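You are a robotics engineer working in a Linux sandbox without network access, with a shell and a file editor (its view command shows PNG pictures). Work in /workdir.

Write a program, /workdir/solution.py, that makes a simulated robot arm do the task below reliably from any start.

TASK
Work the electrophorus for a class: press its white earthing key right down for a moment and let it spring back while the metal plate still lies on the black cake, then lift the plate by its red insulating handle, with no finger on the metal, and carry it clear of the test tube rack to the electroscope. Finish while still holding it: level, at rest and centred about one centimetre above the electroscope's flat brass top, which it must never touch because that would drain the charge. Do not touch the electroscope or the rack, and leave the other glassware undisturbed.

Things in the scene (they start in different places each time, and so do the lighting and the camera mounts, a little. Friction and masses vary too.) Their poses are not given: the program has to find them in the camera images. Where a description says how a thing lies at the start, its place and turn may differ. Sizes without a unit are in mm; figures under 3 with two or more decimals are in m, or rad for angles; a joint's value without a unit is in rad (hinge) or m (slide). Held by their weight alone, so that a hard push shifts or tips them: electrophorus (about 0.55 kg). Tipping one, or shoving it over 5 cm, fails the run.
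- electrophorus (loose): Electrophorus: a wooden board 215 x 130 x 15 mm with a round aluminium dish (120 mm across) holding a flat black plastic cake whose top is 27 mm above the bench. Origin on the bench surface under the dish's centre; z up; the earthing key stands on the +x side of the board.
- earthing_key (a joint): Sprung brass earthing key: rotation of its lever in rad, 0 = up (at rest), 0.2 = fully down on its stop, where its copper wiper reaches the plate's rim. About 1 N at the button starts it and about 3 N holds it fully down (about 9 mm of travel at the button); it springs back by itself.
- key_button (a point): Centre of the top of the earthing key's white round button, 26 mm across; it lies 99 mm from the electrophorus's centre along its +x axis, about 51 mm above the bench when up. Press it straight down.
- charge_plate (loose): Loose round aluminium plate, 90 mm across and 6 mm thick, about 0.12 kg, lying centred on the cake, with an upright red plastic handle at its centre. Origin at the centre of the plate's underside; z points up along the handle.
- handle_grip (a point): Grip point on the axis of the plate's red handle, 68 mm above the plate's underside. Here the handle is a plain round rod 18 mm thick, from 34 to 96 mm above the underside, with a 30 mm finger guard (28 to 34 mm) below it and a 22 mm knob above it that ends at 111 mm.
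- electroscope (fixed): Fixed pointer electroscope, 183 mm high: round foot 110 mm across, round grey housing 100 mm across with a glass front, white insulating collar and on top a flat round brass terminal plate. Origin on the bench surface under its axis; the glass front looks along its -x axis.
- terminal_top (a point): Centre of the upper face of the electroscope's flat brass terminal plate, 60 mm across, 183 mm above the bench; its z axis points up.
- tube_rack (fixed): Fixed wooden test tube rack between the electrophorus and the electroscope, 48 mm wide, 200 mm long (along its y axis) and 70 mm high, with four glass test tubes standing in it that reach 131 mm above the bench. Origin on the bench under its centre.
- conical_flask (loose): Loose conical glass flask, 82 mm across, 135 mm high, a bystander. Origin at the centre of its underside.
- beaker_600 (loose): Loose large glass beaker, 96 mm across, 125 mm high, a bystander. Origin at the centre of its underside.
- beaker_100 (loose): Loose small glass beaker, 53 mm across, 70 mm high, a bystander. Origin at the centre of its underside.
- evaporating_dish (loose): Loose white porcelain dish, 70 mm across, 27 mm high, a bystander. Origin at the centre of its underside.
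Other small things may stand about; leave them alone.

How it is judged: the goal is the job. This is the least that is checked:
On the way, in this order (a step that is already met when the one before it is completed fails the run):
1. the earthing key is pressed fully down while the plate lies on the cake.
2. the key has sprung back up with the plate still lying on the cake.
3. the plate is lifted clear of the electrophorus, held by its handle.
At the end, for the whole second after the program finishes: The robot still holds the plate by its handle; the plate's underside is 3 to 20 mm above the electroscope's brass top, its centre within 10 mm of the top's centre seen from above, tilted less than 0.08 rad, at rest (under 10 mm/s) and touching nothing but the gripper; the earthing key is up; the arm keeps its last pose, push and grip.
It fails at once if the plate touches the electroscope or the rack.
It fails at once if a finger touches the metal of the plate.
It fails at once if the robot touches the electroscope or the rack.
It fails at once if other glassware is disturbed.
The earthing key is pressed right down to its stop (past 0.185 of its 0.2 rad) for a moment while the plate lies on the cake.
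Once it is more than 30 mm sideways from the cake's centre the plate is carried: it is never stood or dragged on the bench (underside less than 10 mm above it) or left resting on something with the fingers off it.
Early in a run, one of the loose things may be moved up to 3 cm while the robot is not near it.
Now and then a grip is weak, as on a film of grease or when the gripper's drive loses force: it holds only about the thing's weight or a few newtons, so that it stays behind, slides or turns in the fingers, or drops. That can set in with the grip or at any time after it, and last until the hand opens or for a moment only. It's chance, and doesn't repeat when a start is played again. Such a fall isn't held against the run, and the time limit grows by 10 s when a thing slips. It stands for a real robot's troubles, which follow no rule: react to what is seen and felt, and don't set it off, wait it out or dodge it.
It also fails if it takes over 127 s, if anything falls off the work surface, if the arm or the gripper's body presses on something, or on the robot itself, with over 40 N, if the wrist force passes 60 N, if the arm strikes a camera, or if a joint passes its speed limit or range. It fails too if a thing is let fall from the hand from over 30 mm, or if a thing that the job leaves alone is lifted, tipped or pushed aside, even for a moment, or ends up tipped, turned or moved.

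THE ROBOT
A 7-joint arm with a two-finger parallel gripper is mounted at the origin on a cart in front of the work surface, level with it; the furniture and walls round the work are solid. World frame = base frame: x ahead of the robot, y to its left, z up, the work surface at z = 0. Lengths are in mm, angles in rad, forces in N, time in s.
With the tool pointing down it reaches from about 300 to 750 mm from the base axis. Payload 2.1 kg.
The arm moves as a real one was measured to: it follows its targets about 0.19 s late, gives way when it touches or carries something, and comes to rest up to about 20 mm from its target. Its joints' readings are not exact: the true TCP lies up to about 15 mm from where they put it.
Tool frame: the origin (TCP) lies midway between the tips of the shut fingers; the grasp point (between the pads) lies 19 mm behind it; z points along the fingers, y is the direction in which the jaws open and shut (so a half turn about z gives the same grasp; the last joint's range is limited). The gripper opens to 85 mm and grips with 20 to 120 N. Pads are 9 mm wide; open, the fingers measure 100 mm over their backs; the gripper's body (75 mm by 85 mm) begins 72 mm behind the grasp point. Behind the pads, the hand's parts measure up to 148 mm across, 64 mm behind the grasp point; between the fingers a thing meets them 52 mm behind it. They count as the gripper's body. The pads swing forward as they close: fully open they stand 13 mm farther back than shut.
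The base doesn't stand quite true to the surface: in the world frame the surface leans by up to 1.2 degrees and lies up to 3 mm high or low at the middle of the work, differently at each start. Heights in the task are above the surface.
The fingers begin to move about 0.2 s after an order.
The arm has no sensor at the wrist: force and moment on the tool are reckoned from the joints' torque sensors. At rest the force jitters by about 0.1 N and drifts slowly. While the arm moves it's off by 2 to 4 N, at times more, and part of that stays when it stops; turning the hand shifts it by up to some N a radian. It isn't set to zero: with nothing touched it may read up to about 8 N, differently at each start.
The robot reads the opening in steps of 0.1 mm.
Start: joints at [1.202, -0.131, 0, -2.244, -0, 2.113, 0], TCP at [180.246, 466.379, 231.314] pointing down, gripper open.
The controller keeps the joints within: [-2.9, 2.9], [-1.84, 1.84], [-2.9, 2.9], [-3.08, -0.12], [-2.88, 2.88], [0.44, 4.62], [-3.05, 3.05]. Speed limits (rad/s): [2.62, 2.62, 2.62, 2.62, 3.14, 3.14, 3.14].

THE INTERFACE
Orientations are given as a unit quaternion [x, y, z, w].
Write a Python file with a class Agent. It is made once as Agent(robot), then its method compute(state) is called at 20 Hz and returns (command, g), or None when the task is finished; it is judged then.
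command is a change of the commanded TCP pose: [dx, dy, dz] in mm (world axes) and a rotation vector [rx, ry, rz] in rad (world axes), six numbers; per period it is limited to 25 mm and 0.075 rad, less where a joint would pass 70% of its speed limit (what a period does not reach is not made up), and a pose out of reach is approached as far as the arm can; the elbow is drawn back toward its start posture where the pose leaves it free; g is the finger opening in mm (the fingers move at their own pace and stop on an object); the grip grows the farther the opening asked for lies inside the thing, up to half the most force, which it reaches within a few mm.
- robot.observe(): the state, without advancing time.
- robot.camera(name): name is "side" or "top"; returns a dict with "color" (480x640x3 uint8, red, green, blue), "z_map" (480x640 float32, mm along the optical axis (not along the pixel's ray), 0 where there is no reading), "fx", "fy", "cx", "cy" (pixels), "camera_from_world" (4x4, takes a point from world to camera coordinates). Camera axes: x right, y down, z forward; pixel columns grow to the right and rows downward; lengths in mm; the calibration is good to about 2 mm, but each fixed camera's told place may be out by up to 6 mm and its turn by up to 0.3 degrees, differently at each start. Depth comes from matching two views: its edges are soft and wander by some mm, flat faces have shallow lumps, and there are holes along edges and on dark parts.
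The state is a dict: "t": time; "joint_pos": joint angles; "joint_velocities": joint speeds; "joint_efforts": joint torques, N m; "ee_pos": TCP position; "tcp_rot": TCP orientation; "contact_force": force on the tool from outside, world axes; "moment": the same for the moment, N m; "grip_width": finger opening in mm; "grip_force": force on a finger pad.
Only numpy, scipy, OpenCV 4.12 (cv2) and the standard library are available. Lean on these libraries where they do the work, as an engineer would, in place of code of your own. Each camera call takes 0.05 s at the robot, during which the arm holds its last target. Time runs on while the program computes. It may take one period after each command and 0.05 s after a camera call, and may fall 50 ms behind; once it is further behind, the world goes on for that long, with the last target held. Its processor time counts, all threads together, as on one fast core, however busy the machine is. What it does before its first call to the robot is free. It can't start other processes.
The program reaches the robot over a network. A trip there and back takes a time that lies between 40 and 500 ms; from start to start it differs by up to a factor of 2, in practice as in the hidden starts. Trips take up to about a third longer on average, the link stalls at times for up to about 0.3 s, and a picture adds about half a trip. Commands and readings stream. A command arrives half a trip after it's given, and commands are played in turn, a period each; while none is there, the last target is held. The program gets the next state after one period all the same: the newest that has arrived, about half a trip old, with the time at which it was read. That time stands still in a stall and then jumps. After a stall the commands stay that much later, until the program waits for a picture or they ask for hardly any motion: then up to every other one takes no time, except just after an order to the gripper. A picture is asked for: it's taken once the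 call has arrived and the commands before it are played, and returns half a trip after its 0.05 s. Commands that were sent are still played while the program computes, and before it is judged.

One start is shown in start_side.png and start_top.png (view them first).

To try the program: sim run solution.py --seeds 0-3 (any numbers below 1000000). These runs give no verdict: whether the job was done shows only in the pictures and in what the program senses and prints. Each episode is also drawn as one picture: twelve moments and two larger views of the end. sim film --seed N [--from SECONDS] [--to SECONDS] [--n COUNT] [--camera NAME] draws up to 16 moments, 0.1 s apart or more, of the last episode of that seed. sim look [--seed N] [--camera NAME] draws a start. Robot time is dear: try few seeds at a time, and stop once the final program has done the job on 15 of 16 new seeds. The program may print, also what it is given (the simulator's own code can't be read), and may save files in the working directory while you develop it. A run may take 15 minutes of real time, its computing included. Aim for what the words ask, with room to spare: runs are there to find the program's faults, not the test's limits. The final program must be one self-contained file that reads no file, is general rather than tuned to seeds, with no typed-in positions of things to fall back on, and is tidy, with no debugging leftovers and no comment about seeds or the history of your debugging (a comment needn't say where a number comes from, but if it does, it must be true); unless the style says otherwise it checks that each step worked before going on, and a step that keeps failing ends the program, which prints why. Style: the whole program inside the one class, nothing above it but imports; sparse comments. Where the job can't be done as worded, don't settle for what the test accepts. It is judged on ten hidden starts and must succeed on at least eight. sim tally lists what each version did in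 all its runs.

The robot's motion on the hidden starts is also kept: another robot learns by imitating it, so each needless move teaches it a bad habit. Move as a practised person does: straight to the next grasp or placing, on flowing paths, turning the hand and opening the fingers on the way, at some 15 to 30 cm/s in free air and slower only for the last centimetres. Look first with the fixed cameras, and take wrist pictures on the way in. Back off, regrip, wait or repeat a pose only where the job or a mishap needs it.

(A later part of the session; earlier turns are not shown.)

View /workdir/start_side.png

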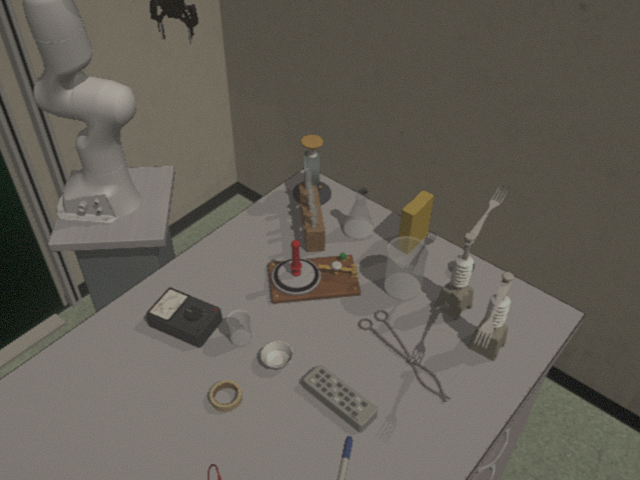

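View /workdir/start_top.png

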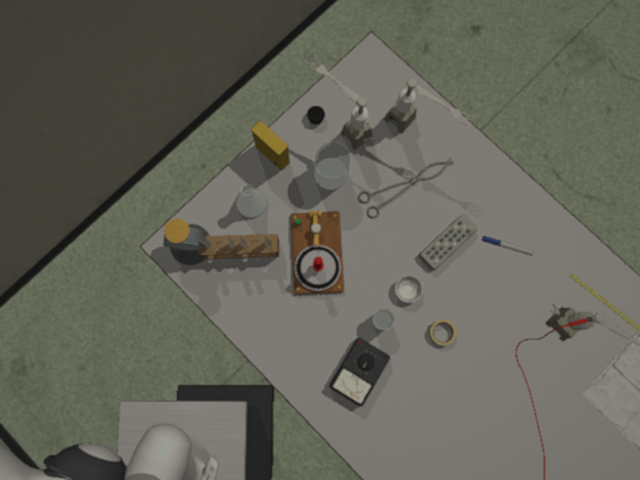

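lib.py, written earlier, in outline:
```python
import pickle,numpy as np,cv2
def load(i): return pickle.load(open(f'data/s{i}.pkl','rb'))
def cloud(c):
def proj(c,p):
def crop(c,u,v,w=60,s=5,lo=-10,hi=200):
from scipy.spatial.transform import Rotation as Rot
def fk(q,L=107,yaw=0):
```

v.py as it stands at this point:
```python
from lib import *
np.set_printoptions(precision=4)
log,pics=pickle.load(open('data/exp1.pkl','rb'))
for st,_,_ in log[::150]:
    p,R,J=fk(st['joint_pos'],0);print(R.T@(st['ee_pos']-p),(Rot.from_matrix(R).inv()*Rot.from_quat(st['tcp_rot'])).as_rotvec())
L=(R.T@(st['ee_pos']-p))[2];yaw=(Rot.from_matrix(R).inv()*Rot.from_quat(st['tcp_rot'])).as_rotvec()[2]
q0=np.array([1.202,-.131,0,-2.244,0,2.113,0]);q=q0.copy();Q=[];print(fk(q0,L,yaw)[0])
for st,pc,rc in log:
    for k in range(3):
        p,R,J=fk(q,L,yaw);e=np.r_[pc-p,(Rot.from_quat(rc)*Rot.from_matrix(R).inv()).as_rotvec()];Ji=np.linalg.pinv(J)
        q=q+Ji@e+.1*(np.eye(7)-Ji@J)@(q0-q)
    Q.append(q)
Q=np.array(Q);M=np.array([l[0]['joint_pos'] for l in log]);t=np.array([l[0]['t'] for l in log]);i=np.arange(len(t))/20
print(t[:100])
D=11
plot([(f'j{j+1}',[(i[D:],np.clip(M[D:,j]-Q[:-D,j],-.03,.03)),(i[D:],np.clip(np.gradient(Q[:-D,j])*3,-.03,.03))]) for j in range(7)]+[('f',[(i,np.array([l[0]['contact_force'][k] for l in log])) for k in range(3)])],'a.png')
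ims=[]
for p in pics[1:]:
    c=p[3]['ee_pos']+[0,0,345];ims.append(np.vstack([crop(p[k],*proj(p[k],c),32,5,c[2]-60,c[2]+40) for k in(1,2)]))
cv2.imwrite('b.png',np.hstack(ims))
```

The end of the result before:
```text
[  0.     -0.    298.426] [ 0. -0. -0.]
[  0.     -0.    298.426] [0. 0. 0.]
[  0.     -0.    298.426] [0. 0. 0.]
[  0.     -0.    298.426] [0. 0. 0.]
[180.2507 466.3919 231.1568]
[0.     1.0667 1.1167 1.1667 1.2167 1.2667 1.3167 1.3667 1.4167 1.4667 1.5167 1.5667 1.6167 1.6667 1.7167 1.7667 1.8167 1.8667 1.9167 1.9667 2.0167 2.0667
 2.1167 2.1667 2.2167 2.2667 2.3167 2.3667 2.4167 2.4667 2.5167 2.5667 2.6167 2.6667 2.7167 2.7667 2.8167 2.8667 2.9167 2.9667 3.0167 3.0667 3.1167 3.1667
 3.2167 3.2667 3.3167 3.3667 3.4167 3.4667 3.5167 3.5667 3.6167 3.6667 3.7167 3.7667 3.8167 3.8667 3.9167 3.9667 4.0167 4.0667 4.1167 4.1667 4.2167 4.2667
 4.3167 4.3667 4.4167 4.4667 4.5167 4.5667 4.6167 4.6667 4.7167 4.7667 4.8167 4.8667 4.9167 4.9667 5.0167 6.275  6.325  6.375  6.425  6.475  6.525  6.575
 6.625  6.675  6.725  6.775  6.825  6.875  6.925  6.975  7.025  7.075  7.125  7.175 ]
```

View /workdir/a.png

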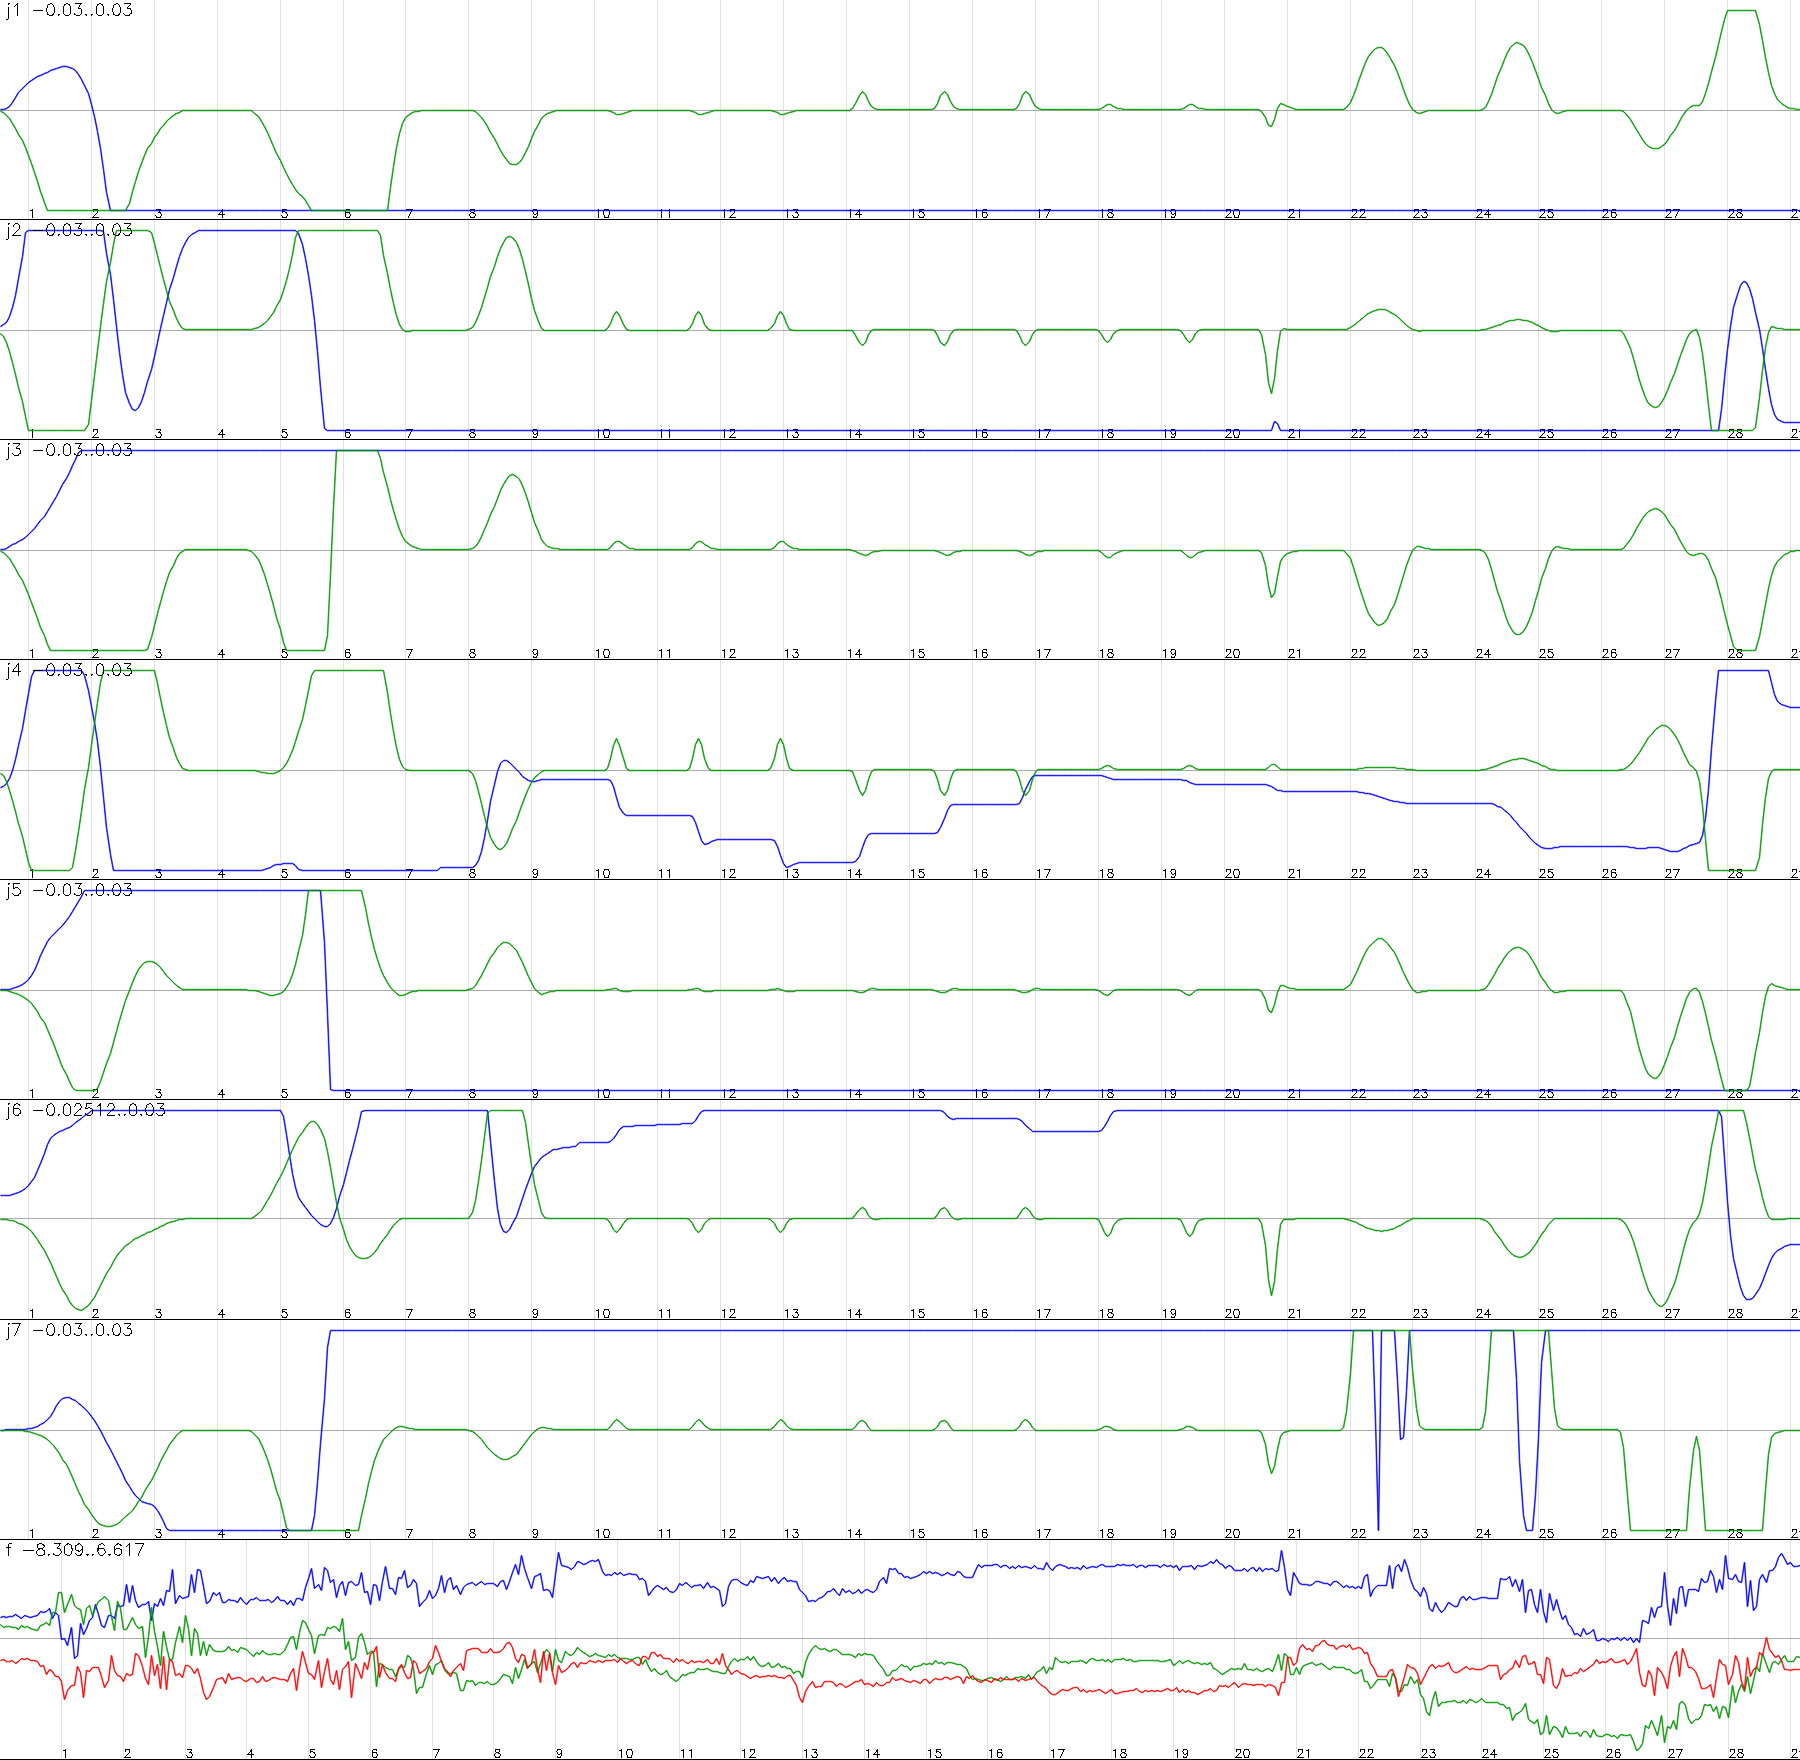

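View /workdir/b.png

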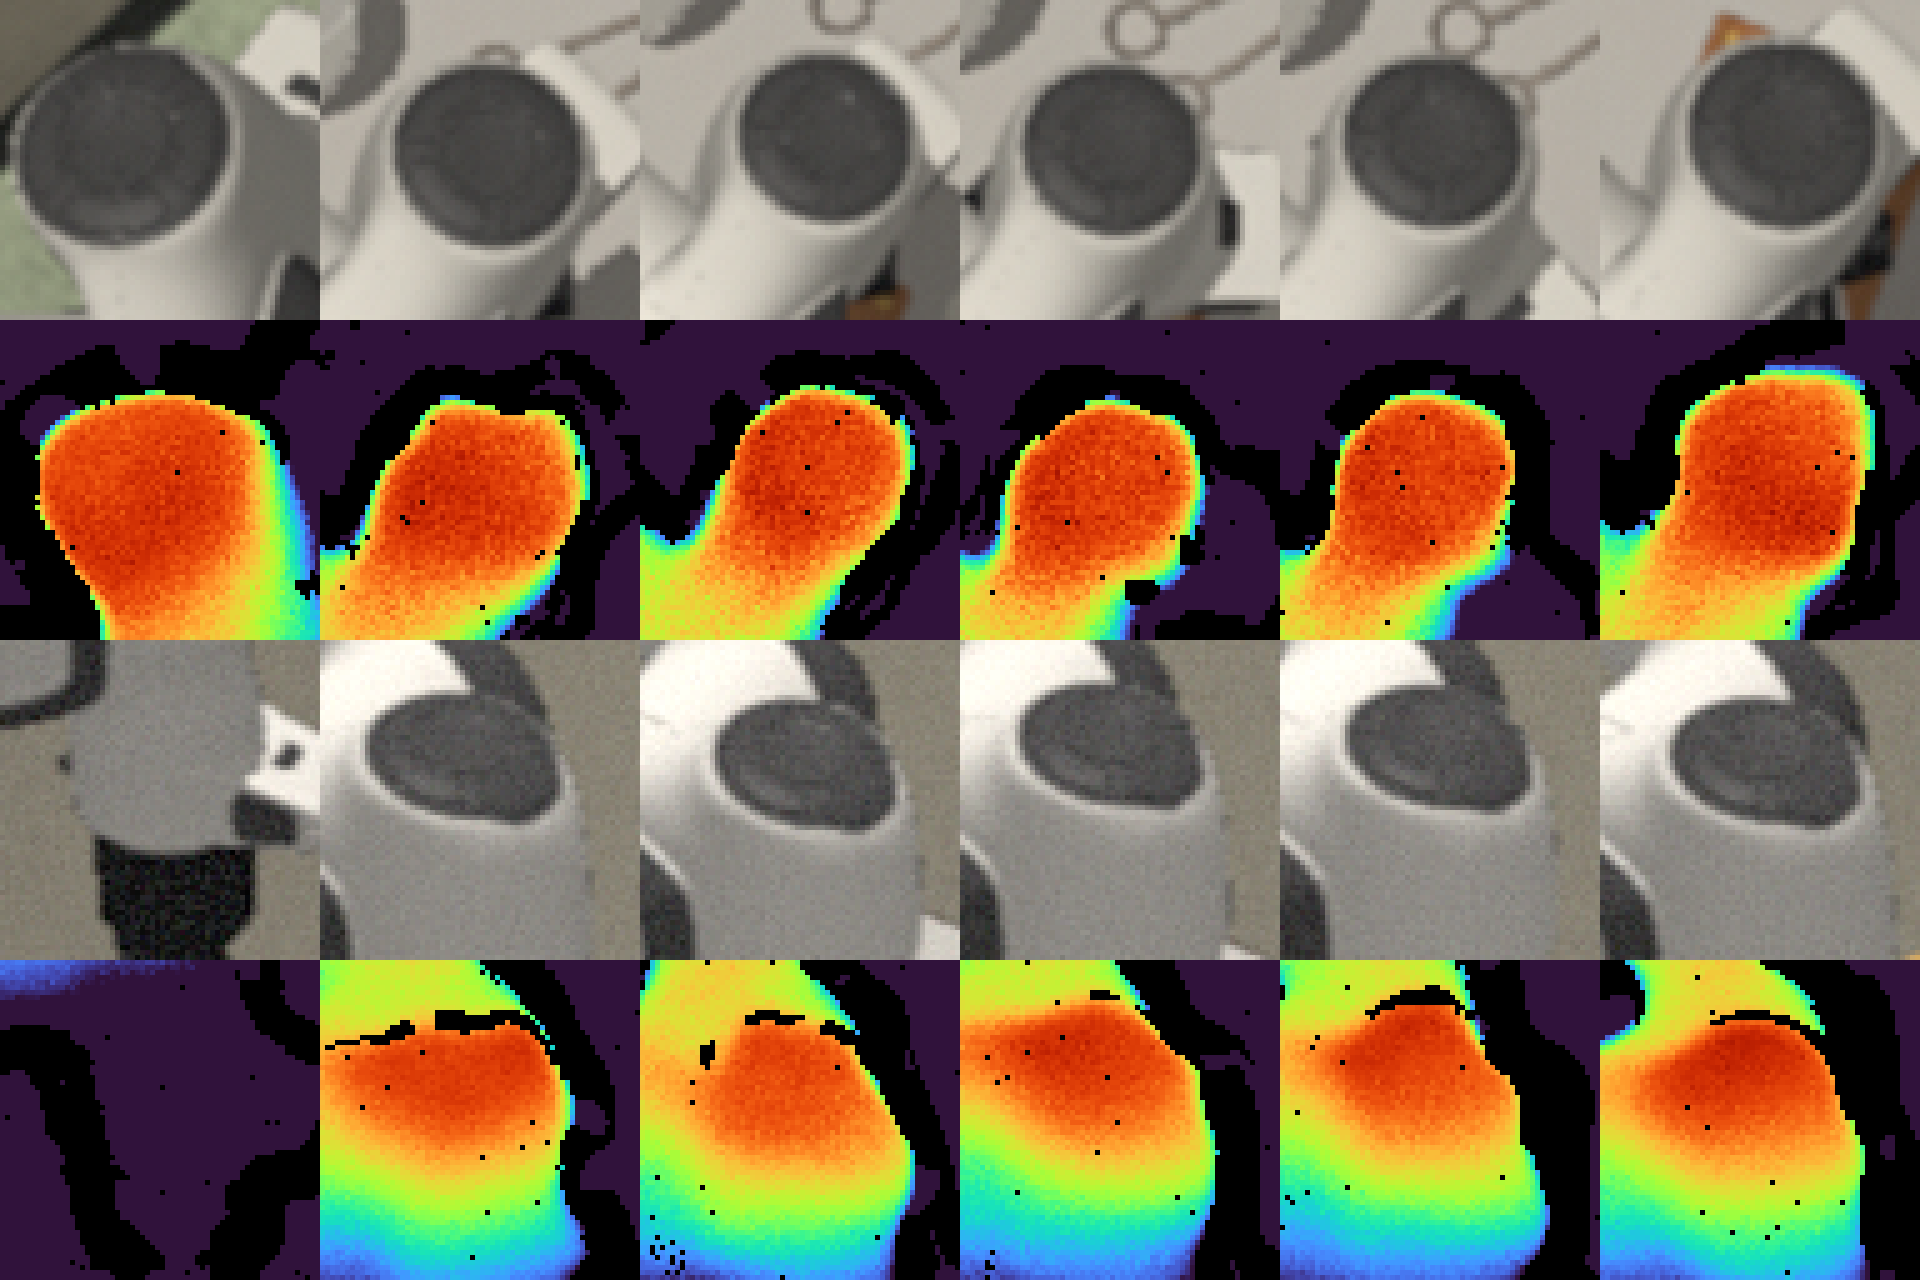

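```bash
cd /workdir; cat > v.py <<'E'
from lib import *
np.set_printoptions(precision=4)
log,pics=pickle.load(open('data/exp1.pkl','rb'))
M=np.array([l[0]['joint_pos'] for l in log]);i=np.arange(len(M))/20
q0=np.array([1.202,-.131,0,-2.244,0,2.113,0]);L=298.426
def sim(k):
  q=q0.copy();Q=[]
  for st,pc,rc in log:
    for kk in (k,0):
        p,R,J=fk(q,L);e=np.r_[pc-p,(Rot.from_quat(rc)*Rot.from_matrix(R).inv()).as_rotvec()];Ji=np.linalg.pinv(J)
        q=q+Ji@e+kk*(np.eye(7)-Ji@J)@(q0-q)
    Q.append(q)
  return np.array(Q)
print(M[::12])
S={k:sim(k) for k in(0,.005,.02)}
plot([(f'j{j+1}',[(i,M[:,j])]+[(i+.55,Q[:,j]) for Q in S.values()]) for j in range(7)],'a.png')
E
python3 v.py
```

View /workdir/a.png

```text
[[ 1.202  -0.1261  0.     -2.2435 -0.      2.1124  0.    ]
 [ 1.202  -0.1261  0.     -2.2435  0.      2.1124  0.    ]
 [ 1.1711 -0.1584 -0.0317 -2.2807  0.      2.1124  0.    ]
 [ 0.9892 -0.3796 -0.1624 -2.4375 -0.0664  2.0552 -0.0262]
 [ 0.6829 -0.4754 -0.3411 -2.4408 -0.1561  1.9967 -0.1482]
 [ 0.4742 -0.3409 -0.4218 -2.2709 -0.1575  1.9773 -0.2506]
 [ 0.3763 -0.2708 -0.3838 -2.2074 -0.121   1.9702 -0.2883]
 [ 0.2554 -0.2604 -0.2721 -2.2074 -0.0893  1.9702 -0.3131]
 [ 0.2301 -0.2581 -0.2548 -2.2074 -0.0844  1.9702 -0.3207]
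 [ 0.0857 -0.2037 -0.2766 -2.194  -0.0792  1.9911 -0.4197]
 [-0.1339  0.0379 -0.3761 -2.0374  0.0086  2.068  -0.6312]
 [-0.3385  0.3193 -0.3704 -1.7698  0.1112  2.0712 -0.7505]
 [-0.429   0.3732 -0.2963 -1.7011  0.1143  2.0712 -0.7532]
 [-0.5045  0.3732 -0.2127 -1.6948  0.1011  2.0712 -0.7532]
 [-0.5288  0.3839 -0.1855 -1.6974  0.0937  2.0727 -0.7521]
 [-0.5659  0.4907 -0.1394 -1.7616  0.0935  2.2319 -0.7521]
 [-0.5903  0.5016 -0.1122 -1.763   0.0806  2.2469 -0.7451]
 [-0.6111  0.5016 -0.0887 -1.763   0.0667  2.2482 -0.7365]
 [-0.621   0.5016 -0.0739 -1.763   0.0576  2.2488 -0.7279]
 [-0.632   0.5016 -0.0618 -1.763   0.0502  2.2492 -0.7235]
 [-0.6378  0.5016 -0.0515 -1.7595  0.0441  2.2493 -0.7165]
 [-0.6445  0.5016 -0.0445 -1.7595  0.0398  2.2493 -0.7142]
 [-0.6472  0.5016 -0.0381 -1.7558  0.036   2.2493 -0.7089]
 [-0.6507  0.5016 -0.0344 -1.7556  0.0336  2.2493 -0.7075]
 [-0.6523  0.5016 -0.0296 -1.7556  0.0312  2.2493 -0.7033]
 [-0.6524  0.5016 -0.0285 -1.7556  0.0299  2.2493 -0.7016]
 [-0.6535  0.5016 -0.026  -1.7556  0.0287  2.2493 -0.6994]
 [-0.6535  0.5016 -0.0237 -1.7556  0.0276  2.2493 -0.6968]
 [-0.6535  0.5016 -0.0234 -1.7556  0.0271  2.2493 -0.6962]
 [-0.6535  0.5016 -0.0201 -1.7556  0.0261  2.2493 -0.6926]
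 [-0.6535  0.5016 -0.0201 -1.7556  0.026   2.2493 -0.6925]
 [-0.6535  0.5016 -0.0201 -1.7556  0.0259  2.2493 -0.6925]
 [-0.6535  0.5016 -0.0201 -1.7556  0.0258  2.2493 -0.6924]
 [-0.6535  0.501  -0.0201 -1.7556  0.0258  2.2493 -0.6924]
 [-0.6535  0.501  -0.0201 -1.7556  0.0257  2.2493 -0.6924]
 [-0.6711  0.4803 -0.0201 -1.7556  0.0236  2.2487 -0.6924]
 [-0.6725  0.4778 -0.0195 -1.7556  0.0233  2.2477 -0.6924]
 [-0.6725  0.4778 -0.0194 -1.7556  0.0231  2.2477 -0.6526]
 [-0.6369  0.4778 -0.0581 -1.7556  0.0238  2.2477 -0.2092]
 [-0.6144  0.4778 -0.0835 -1.7556  0.0335  2.247   0.0556]
 [-0.6144  0.4778 -0.0832 -1.7556  0.0335  2.247   0.0655]
 [-0.6146  0.4778 -0.0827 -1.7556  0.0335  2.2464  0.1808]
 [-0.5813  0.4614 -0.12   -1.7551  0.0453  2.2246  0.728 ]
 [-0.5778  0.4586 -0.1231 -1.7544  0.0459  2.2205  0.8408]
 [-0.592   0.4585 -0.1068 -1.7544  0.046   2.2205  0.8456]
 [-0.6586  0.4172 -0.0313 -1.7236  0.016   2.1518  0.4573]
 [-0.6973  0.3843  0.0116 -1.6983  0.0009  2.097   0.1192]
 [-0.7536  0.2787  0.0414 -1.8622 -0.0018  2.1235 -0.3392]
 [-0.7857  0.1405  0.0504 -2.0604 -0.0018  2.1821 -0.7124]]
```

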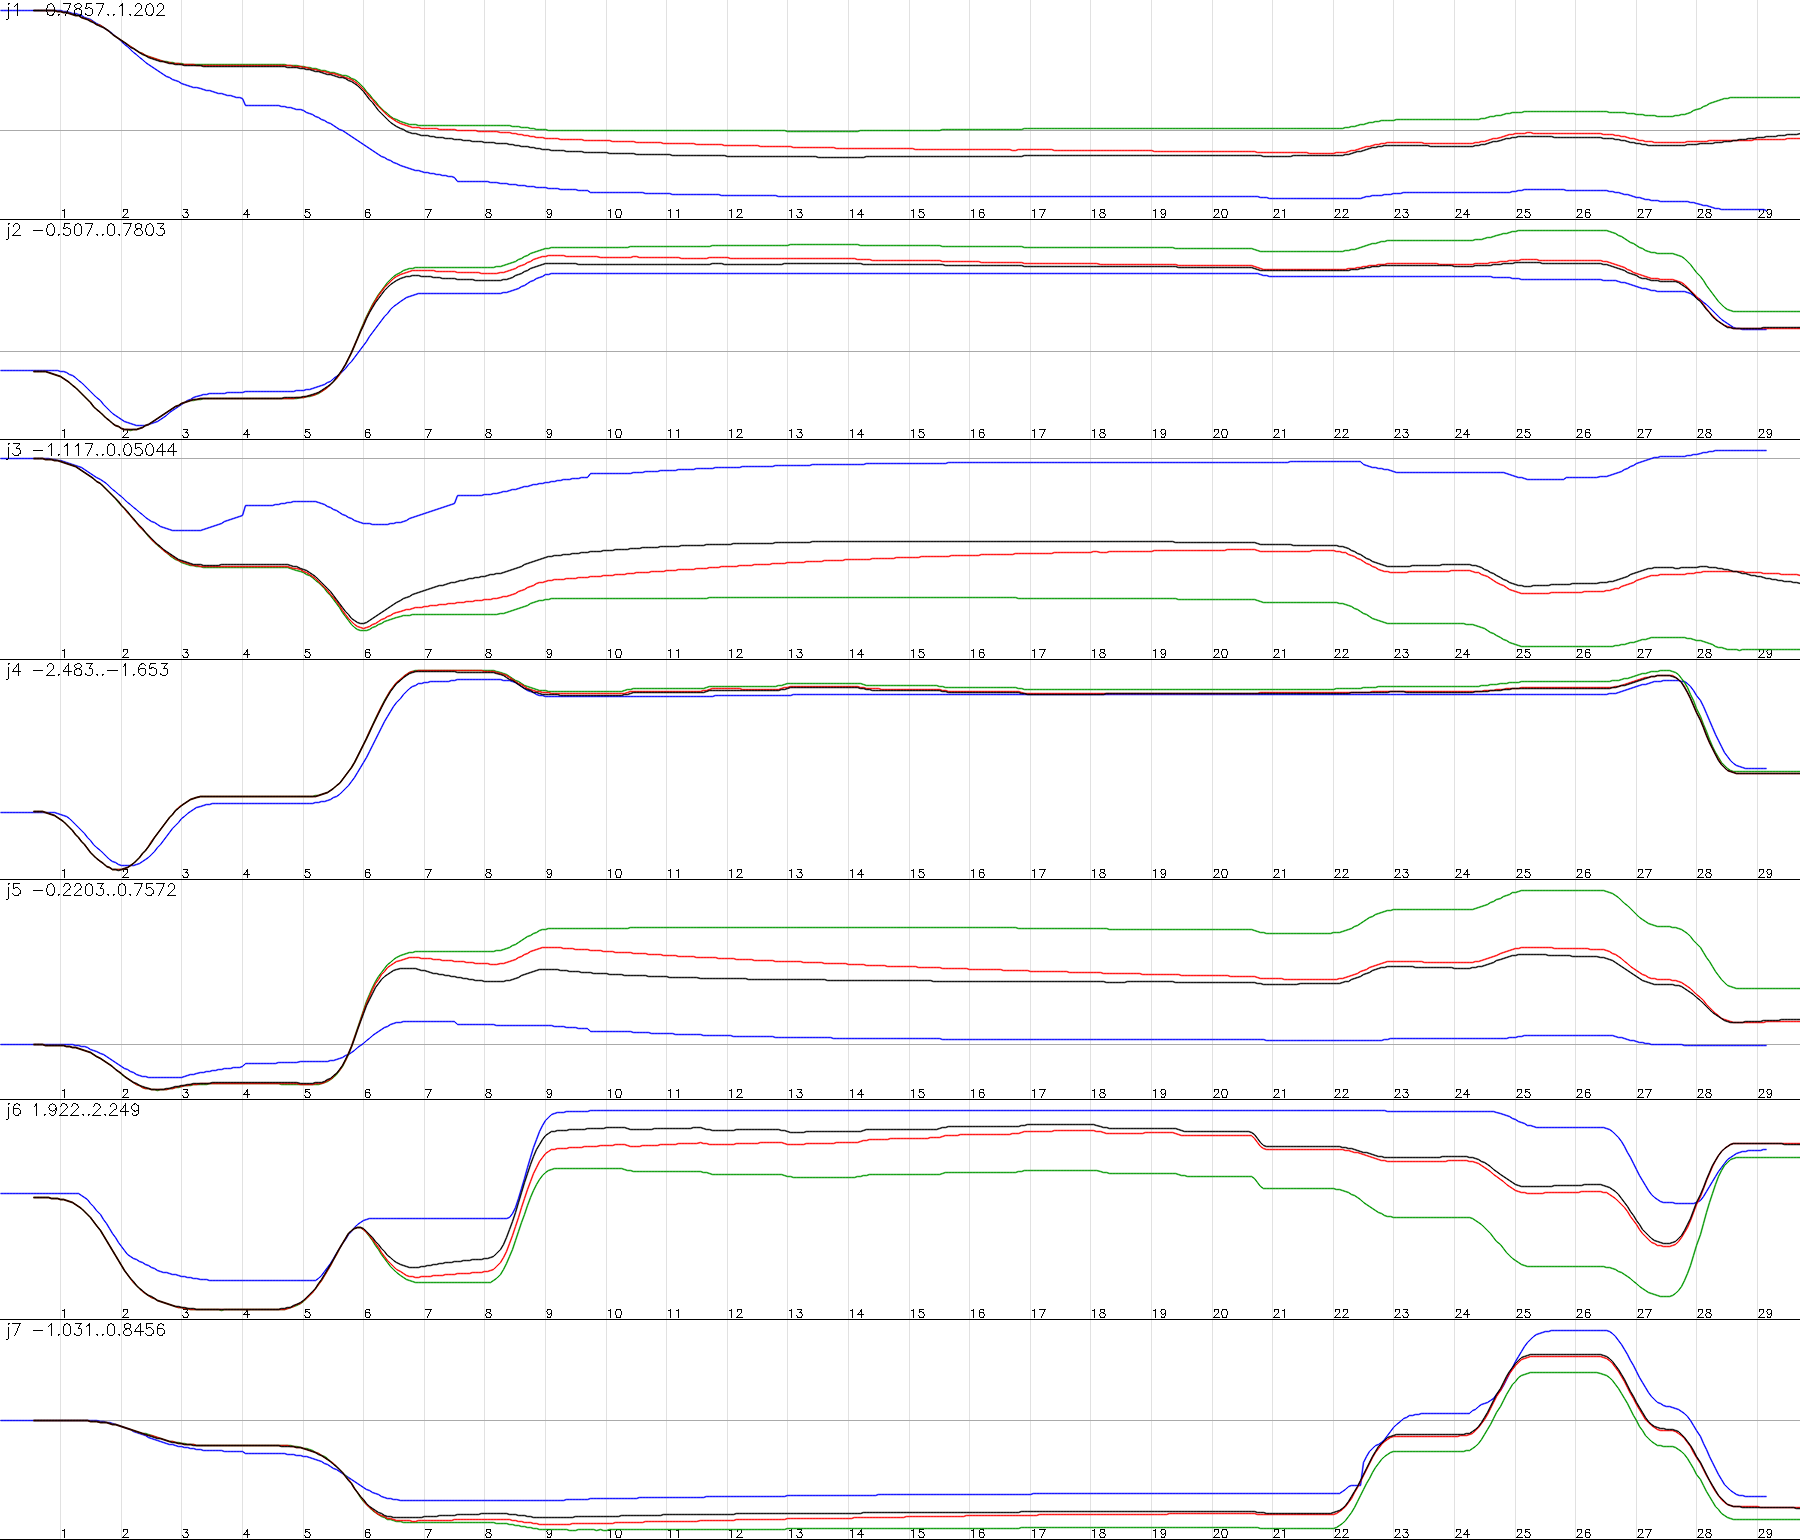

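```bash
cd /workdir; cat > v.py <<'E'
from lib import *
np.set_printoptions(precision=4)
log,pics=pickle.load(open('data/exp1.pkl','rb'))
M=np.array([l[0]['joint_pos'] for l in log]);i=np.arange(len(M))/20;t=np.array([l[0]['t'] for l in log])
q0=np.array([1.202,-.131,0,-2.244,0,2.113,0]);L=298.426
def sim(k,w):
  q=q0.copy();Q=[]
  for st,pc,rc in log:
    for kk in (k,0):
        p,R,J=fk(q,L);e=np.r_[pc-p,(Rot.from_quat(rc)*Rot.from_matrix(R).inv()).as_rotvec()];Ji=np.linalg.pinv(J)
        q=q+Ji@e+kk*(np.eye(7)-Ji@J)@((q0-q)*w)
    Q.append(q)
  return np.array(Q)
best=[];D=11
for w in([0,0,1,0,0,0,0],[0,0,1,0,1,0,0],[0,1,1,1,1,1,0],[0,1,1,1,0,0,0]):
  for k in(.03,.04,.05,.06,.08):
    Q=sim(k,np.array(w));e=np.abs(M[D:,2]-Q[:-D,2]).mean();print(w,k,e);best.append((e,Q))
Q=min(best,key=lambda a:a[0])[1]
plot([(f'j{j+1}',[(i[D:],np.clip(M[D:,j]-Q[:-D,j],-.03,.03)),(i[D:],np.clip(np.gradient(Q[:-D,j])*3,-.03,.03)),(i[D:],np.clip(np.gradient(M[D:,j])*3,-.03,.03))]) for j in range(7)],'a.png')
E
python3 v.py
```

View /workdir/a.png

```text
[0, 0, 1, 0, 0, 0, 0] 0.03 0.035209337436603545
[0, 0, 1, 0, 0, 0, 0] 0.04 0.015318533393552816
[0, 0, 1, 0, 0, 0, 0] 0.05 0.026982425374225818
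[0, 0, 1, 0, 0, 0, 0] 0.06 0.03944505283824687
[0, 0, 1, 0, 0, 0, 0] 0.08 0.05631025917053389
[0, 0, 1, 0, 1, 0, 0] 0.03 0.02350632561878284
[0, 0, 1, 0, 1, 0, 0] 0.04 0.022121085579604606
[0, 0, 1, 0, 1, 0, 0] 0.05 0.03659126065343373
[0, 0, 1, 0, 1, 0, 0] 0.06 0.04799838138307534
[0, 0, 1, 0, 1, 0, 0] 0.08 0.06300073151450548
[0, 1, 1, 1, 1, 1, 0] 0.03 0.021054011702690785
[0, 1, 1, 1, 1, 1, 0] 0.04 0.028356051767143252
[0, 1, 1, 1, 1, 1, 0] 0.05 0.04294333221229125
[0, 1, 1, 1, 1, 1, 0] 0.06 0.05336995029262416
[0, 1, 1, 1, 1, 1, 0] 0.08 0.0671308381062071
[0, 1, 1, 1, 0, 0, 0] 0.03 0.02522694156361288
[0, 1, 1, 1, 0, 0, 0] 0.04 0.021513348907023548
[0, 1, 1, 1, 0, 0, 0] 0.05 0.03468076080936908
[0, 1, 1, 1, 0, 0, 0] 0.06 0.046166011337825
[0, 1, 1, 1, 0, 0, 0] 0.08 0.061428789409647015
```

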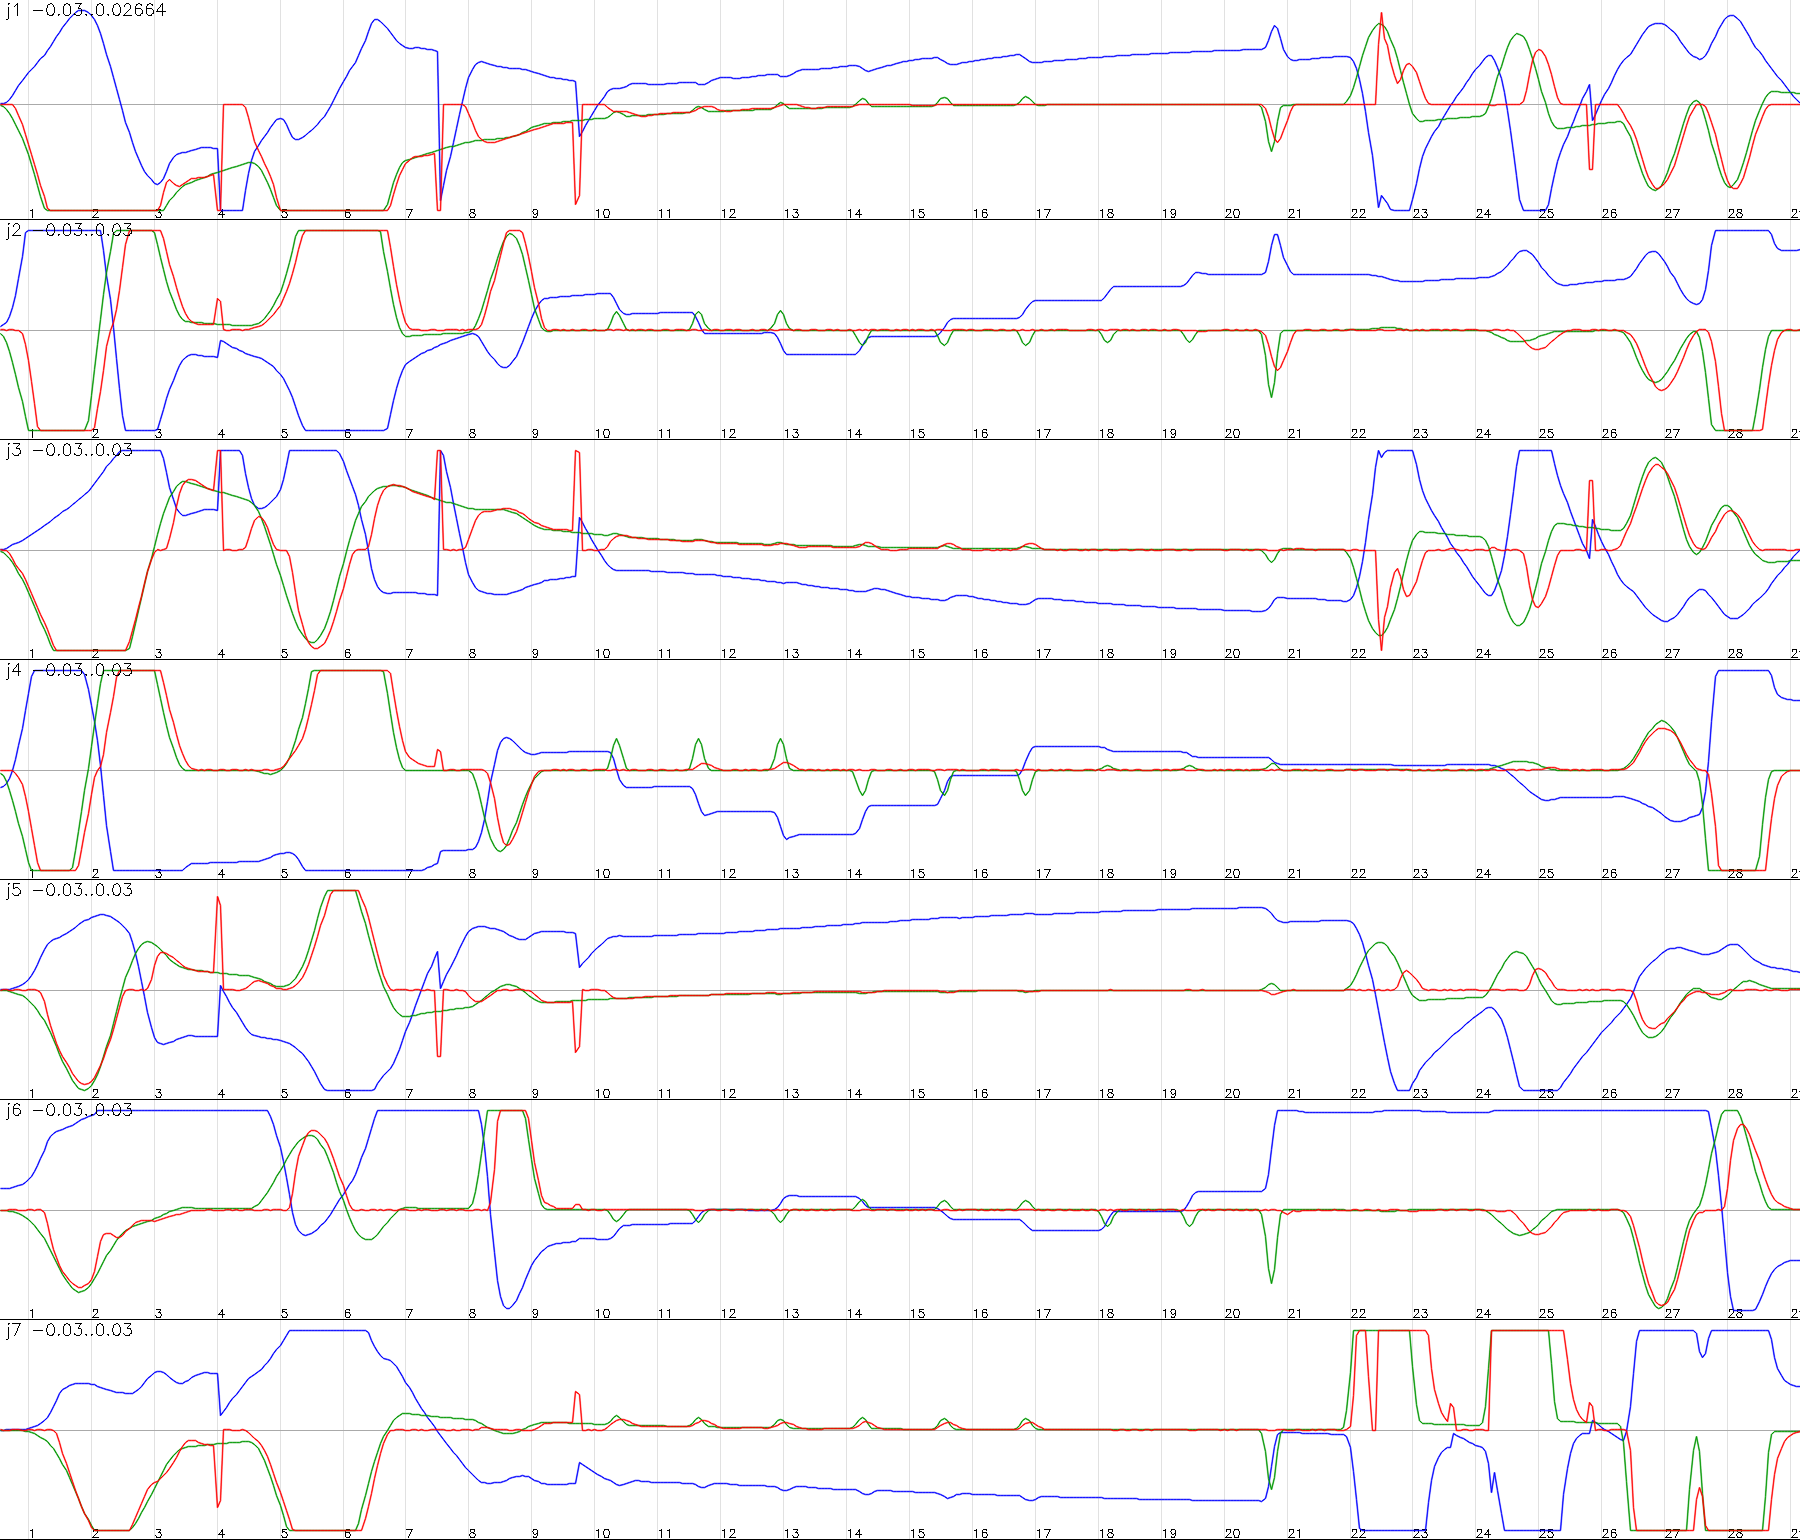

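```bash
cd /workdir; cat > v.py <<'E'
from lib import *
log,pics=pickle.load(open('data/exp1.pkl','rb'))
def rect(c,o,a,b,ra,rb,s=.2):
    A,B=np.meshgrid(np.arange(*ra,s),np.arange(*rb,s)[::-1])
    uv=proj(c,o+A[...,None]*a+B[...,None]*b).astype('f4')
    im=cv2.remap(c['color'][...,::-1].copy(),uv,None,cv2.INTER_CUBIC);im=(255*(im/200).clip(0,1)**.6).astype('u1')
    for z in range(rb[0],rb[1],10):
        y=int((rb[1]-z)/s);cv2.line(im,(0,y),(20,y),(0,255,255));cv2.putText(im,str(z),(22,y+4),0,.45,(0,255,255))
    for x in range(ra[0],ra[1],10):
        X=int((x-ra[0])/s);cv2.line(im,(X,im.shape[0]-(40 if x==0 else 15)),(X,im.shape[0]),(0,255,255))
    return im
ims=[]
for k in(2,3,5,6):
    st=pics[k][3];R=Rot.from_quat(st['tcp_rot']).as_matrix()
    ims.append(rect(pics[k][2],st['ee_pos'],np.array([1,0,0]),-R[:,2],(-40,40),(-30,150)))
ims.append(rect(pics[0][2],np.array([419,-380,31]),np.array([1,0,0]),np.array([0,0,1]),(-40,40),(-50,130)))
cv2.imwrite('a.png',np.hstack(ims))
c=pics[3][2];u,v=proj(c,pics[3][3]['ee_pos']).astype(int);print(c['color'][v-25:v+5,u-14:u+12].max(2))
E
python3 v.py
```

View /workdir/a.png

```text
[[ 71  78  74  73  72  65  30  25  14  30  24  15  34  46  49  43  40  27  16  19  54 114 152 158 146 148]
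 [ 75  69  68  75  70  55  29  19  31  24   6  30  36  37  40  43  42  31  21  21  53 112 149 152 150 149]
 [ 74  73  73  74  71  61  29  18  27  18   6  24  38  44  42  44  38  30  21   6  55 113 149 153 153 149]
 [ 71  71  73  70  73  63  42  22  16   8  16  22  31  45  44  43  38  24  11  21  59 112 146 156 147 148]
 [ 70  70  76  69  73  64  38  17   4   8  21  25  33  39  41  44  41  28  27  62  95 131 147 153 151 154]
 [ 71  71  73  74  71  68  54  46  34  20  20  30  22  36  39  40  42  29  52 103 138 151 151 150 147 153]
 [ 69  71  71  67  69  68  74  70  59  34  19  19  35  38  46  51  42  41  44  74 123 153 152 153 147 153]
 [ 75  74  74  72  71  75  77  66  40  32  41  33  38  42  45  47  41  41  32  48  96 134 152 152 148 150]
 [ 68  70  71  74  65  73  69  56  40  29  20  32  31  42  39  39  28  41  14  32  75 119 141 150 152 149]
 [ 65  71  69  68  73  77  70  66  53  17  23  11  29  29  38  36  40  41  22  20  41  91 127 149 151 151]
 [ 69  76  71  73  72  66  80  90  92  48  12  23  32  30  46  46  44  39  30  11  34  77 130 150 156 154]
 [ 75  73  72  74  73  72  82 110 109  55  18  22  27  32  44  38  48  33  19  22  43  89 137 150 150 147]
 [ 65  75  73  71  65  72  82 100  96  39  27   8  14  31  42  38  33  30  24   6  52 106 146 154 150 150]
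 [ 68  74  68  73  68  71  78 100  94  54  24  22  18  14  37  26  38  34  30  36  77 124 146 150 150 150]
 [ 75  72  77  69  71  67  85 116 118  77  28  21  26  29  31  26  32  49  79  90 124 144 150 151 150 155]
 [ 69  68  69  68  72  70  80 114 123  90  57  26  22  29  13  21  51 102 133 143 147 153 152 153 146 151]
 [ 72  68  72  72  71  69  73  90 122 120  78  39  11  16  13  18  53 101 143 156 152 152 154 153 152 149]
 [ 74  75  72  77  72  70  74  87 115 123  87  36  18  18  22  16  49  92 140 150 149 149 148 152 152 149]
 [ 81  76  79  82  78  79  73  99 122 129  90  45  20  22   6   7  50  94 137 151 150 149 148 153 149 153]
 [ 82  81  84  84  80  80  90 118 144 133  99  44  27   0  16  14  46  93 137 147 151 152 148 151 152 148]
 [ 82  83  82  85  76  80  88 126 150 140 102  59  33  46  50  52  78 116 138 148 149 151 149 152 145 150]
 [ 80  87  83  84  89  89  88 117 139 138 116  97  78  83  89 101 128 143 156 152 150 152 151 149 148 152]
 [ 83  76  79  88 111 105  87  86 101 102 116 110  91  90  92 111 127 148 154 152 150 152 155 152 153 147]
 [ 84  84  80  82  91  93  83  81  80  82  87  90  83  83  88  90 100 123 143 156 154 153 148 152 153 148]
 [ 72  73  81  80  79  78  75  82  81  79  85  78  85  92  93  83  80  92 103 124 144 148 150 154 153 148]
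 [ 73  77  75  75  75  73  80  74  74  85  79  85  86  88  89  89  81  78  81  90 102 128 140 150 147 153]
 [ 67  66  63  71  69  72  73  72  77  79  76  76  83  87  90  82  80  82  83  75  81  92 105 130 145 153]
 [ 66  67  64  68  65  68  67  70  66  69  68  75  67  73  78  70  79  80  78  76  80  78  79  96 122 142]
 [ 60  65  61  70  69  67  68  66  59  67  66  68  66  71  69  63  71  69  77  74  76  73  72  78  89  94]
 [ 71  66  69  67  61  69  65  63  65  62  62  68  64  69  70  63  67  72  64  64  64  67  71  72  72  61]]
```

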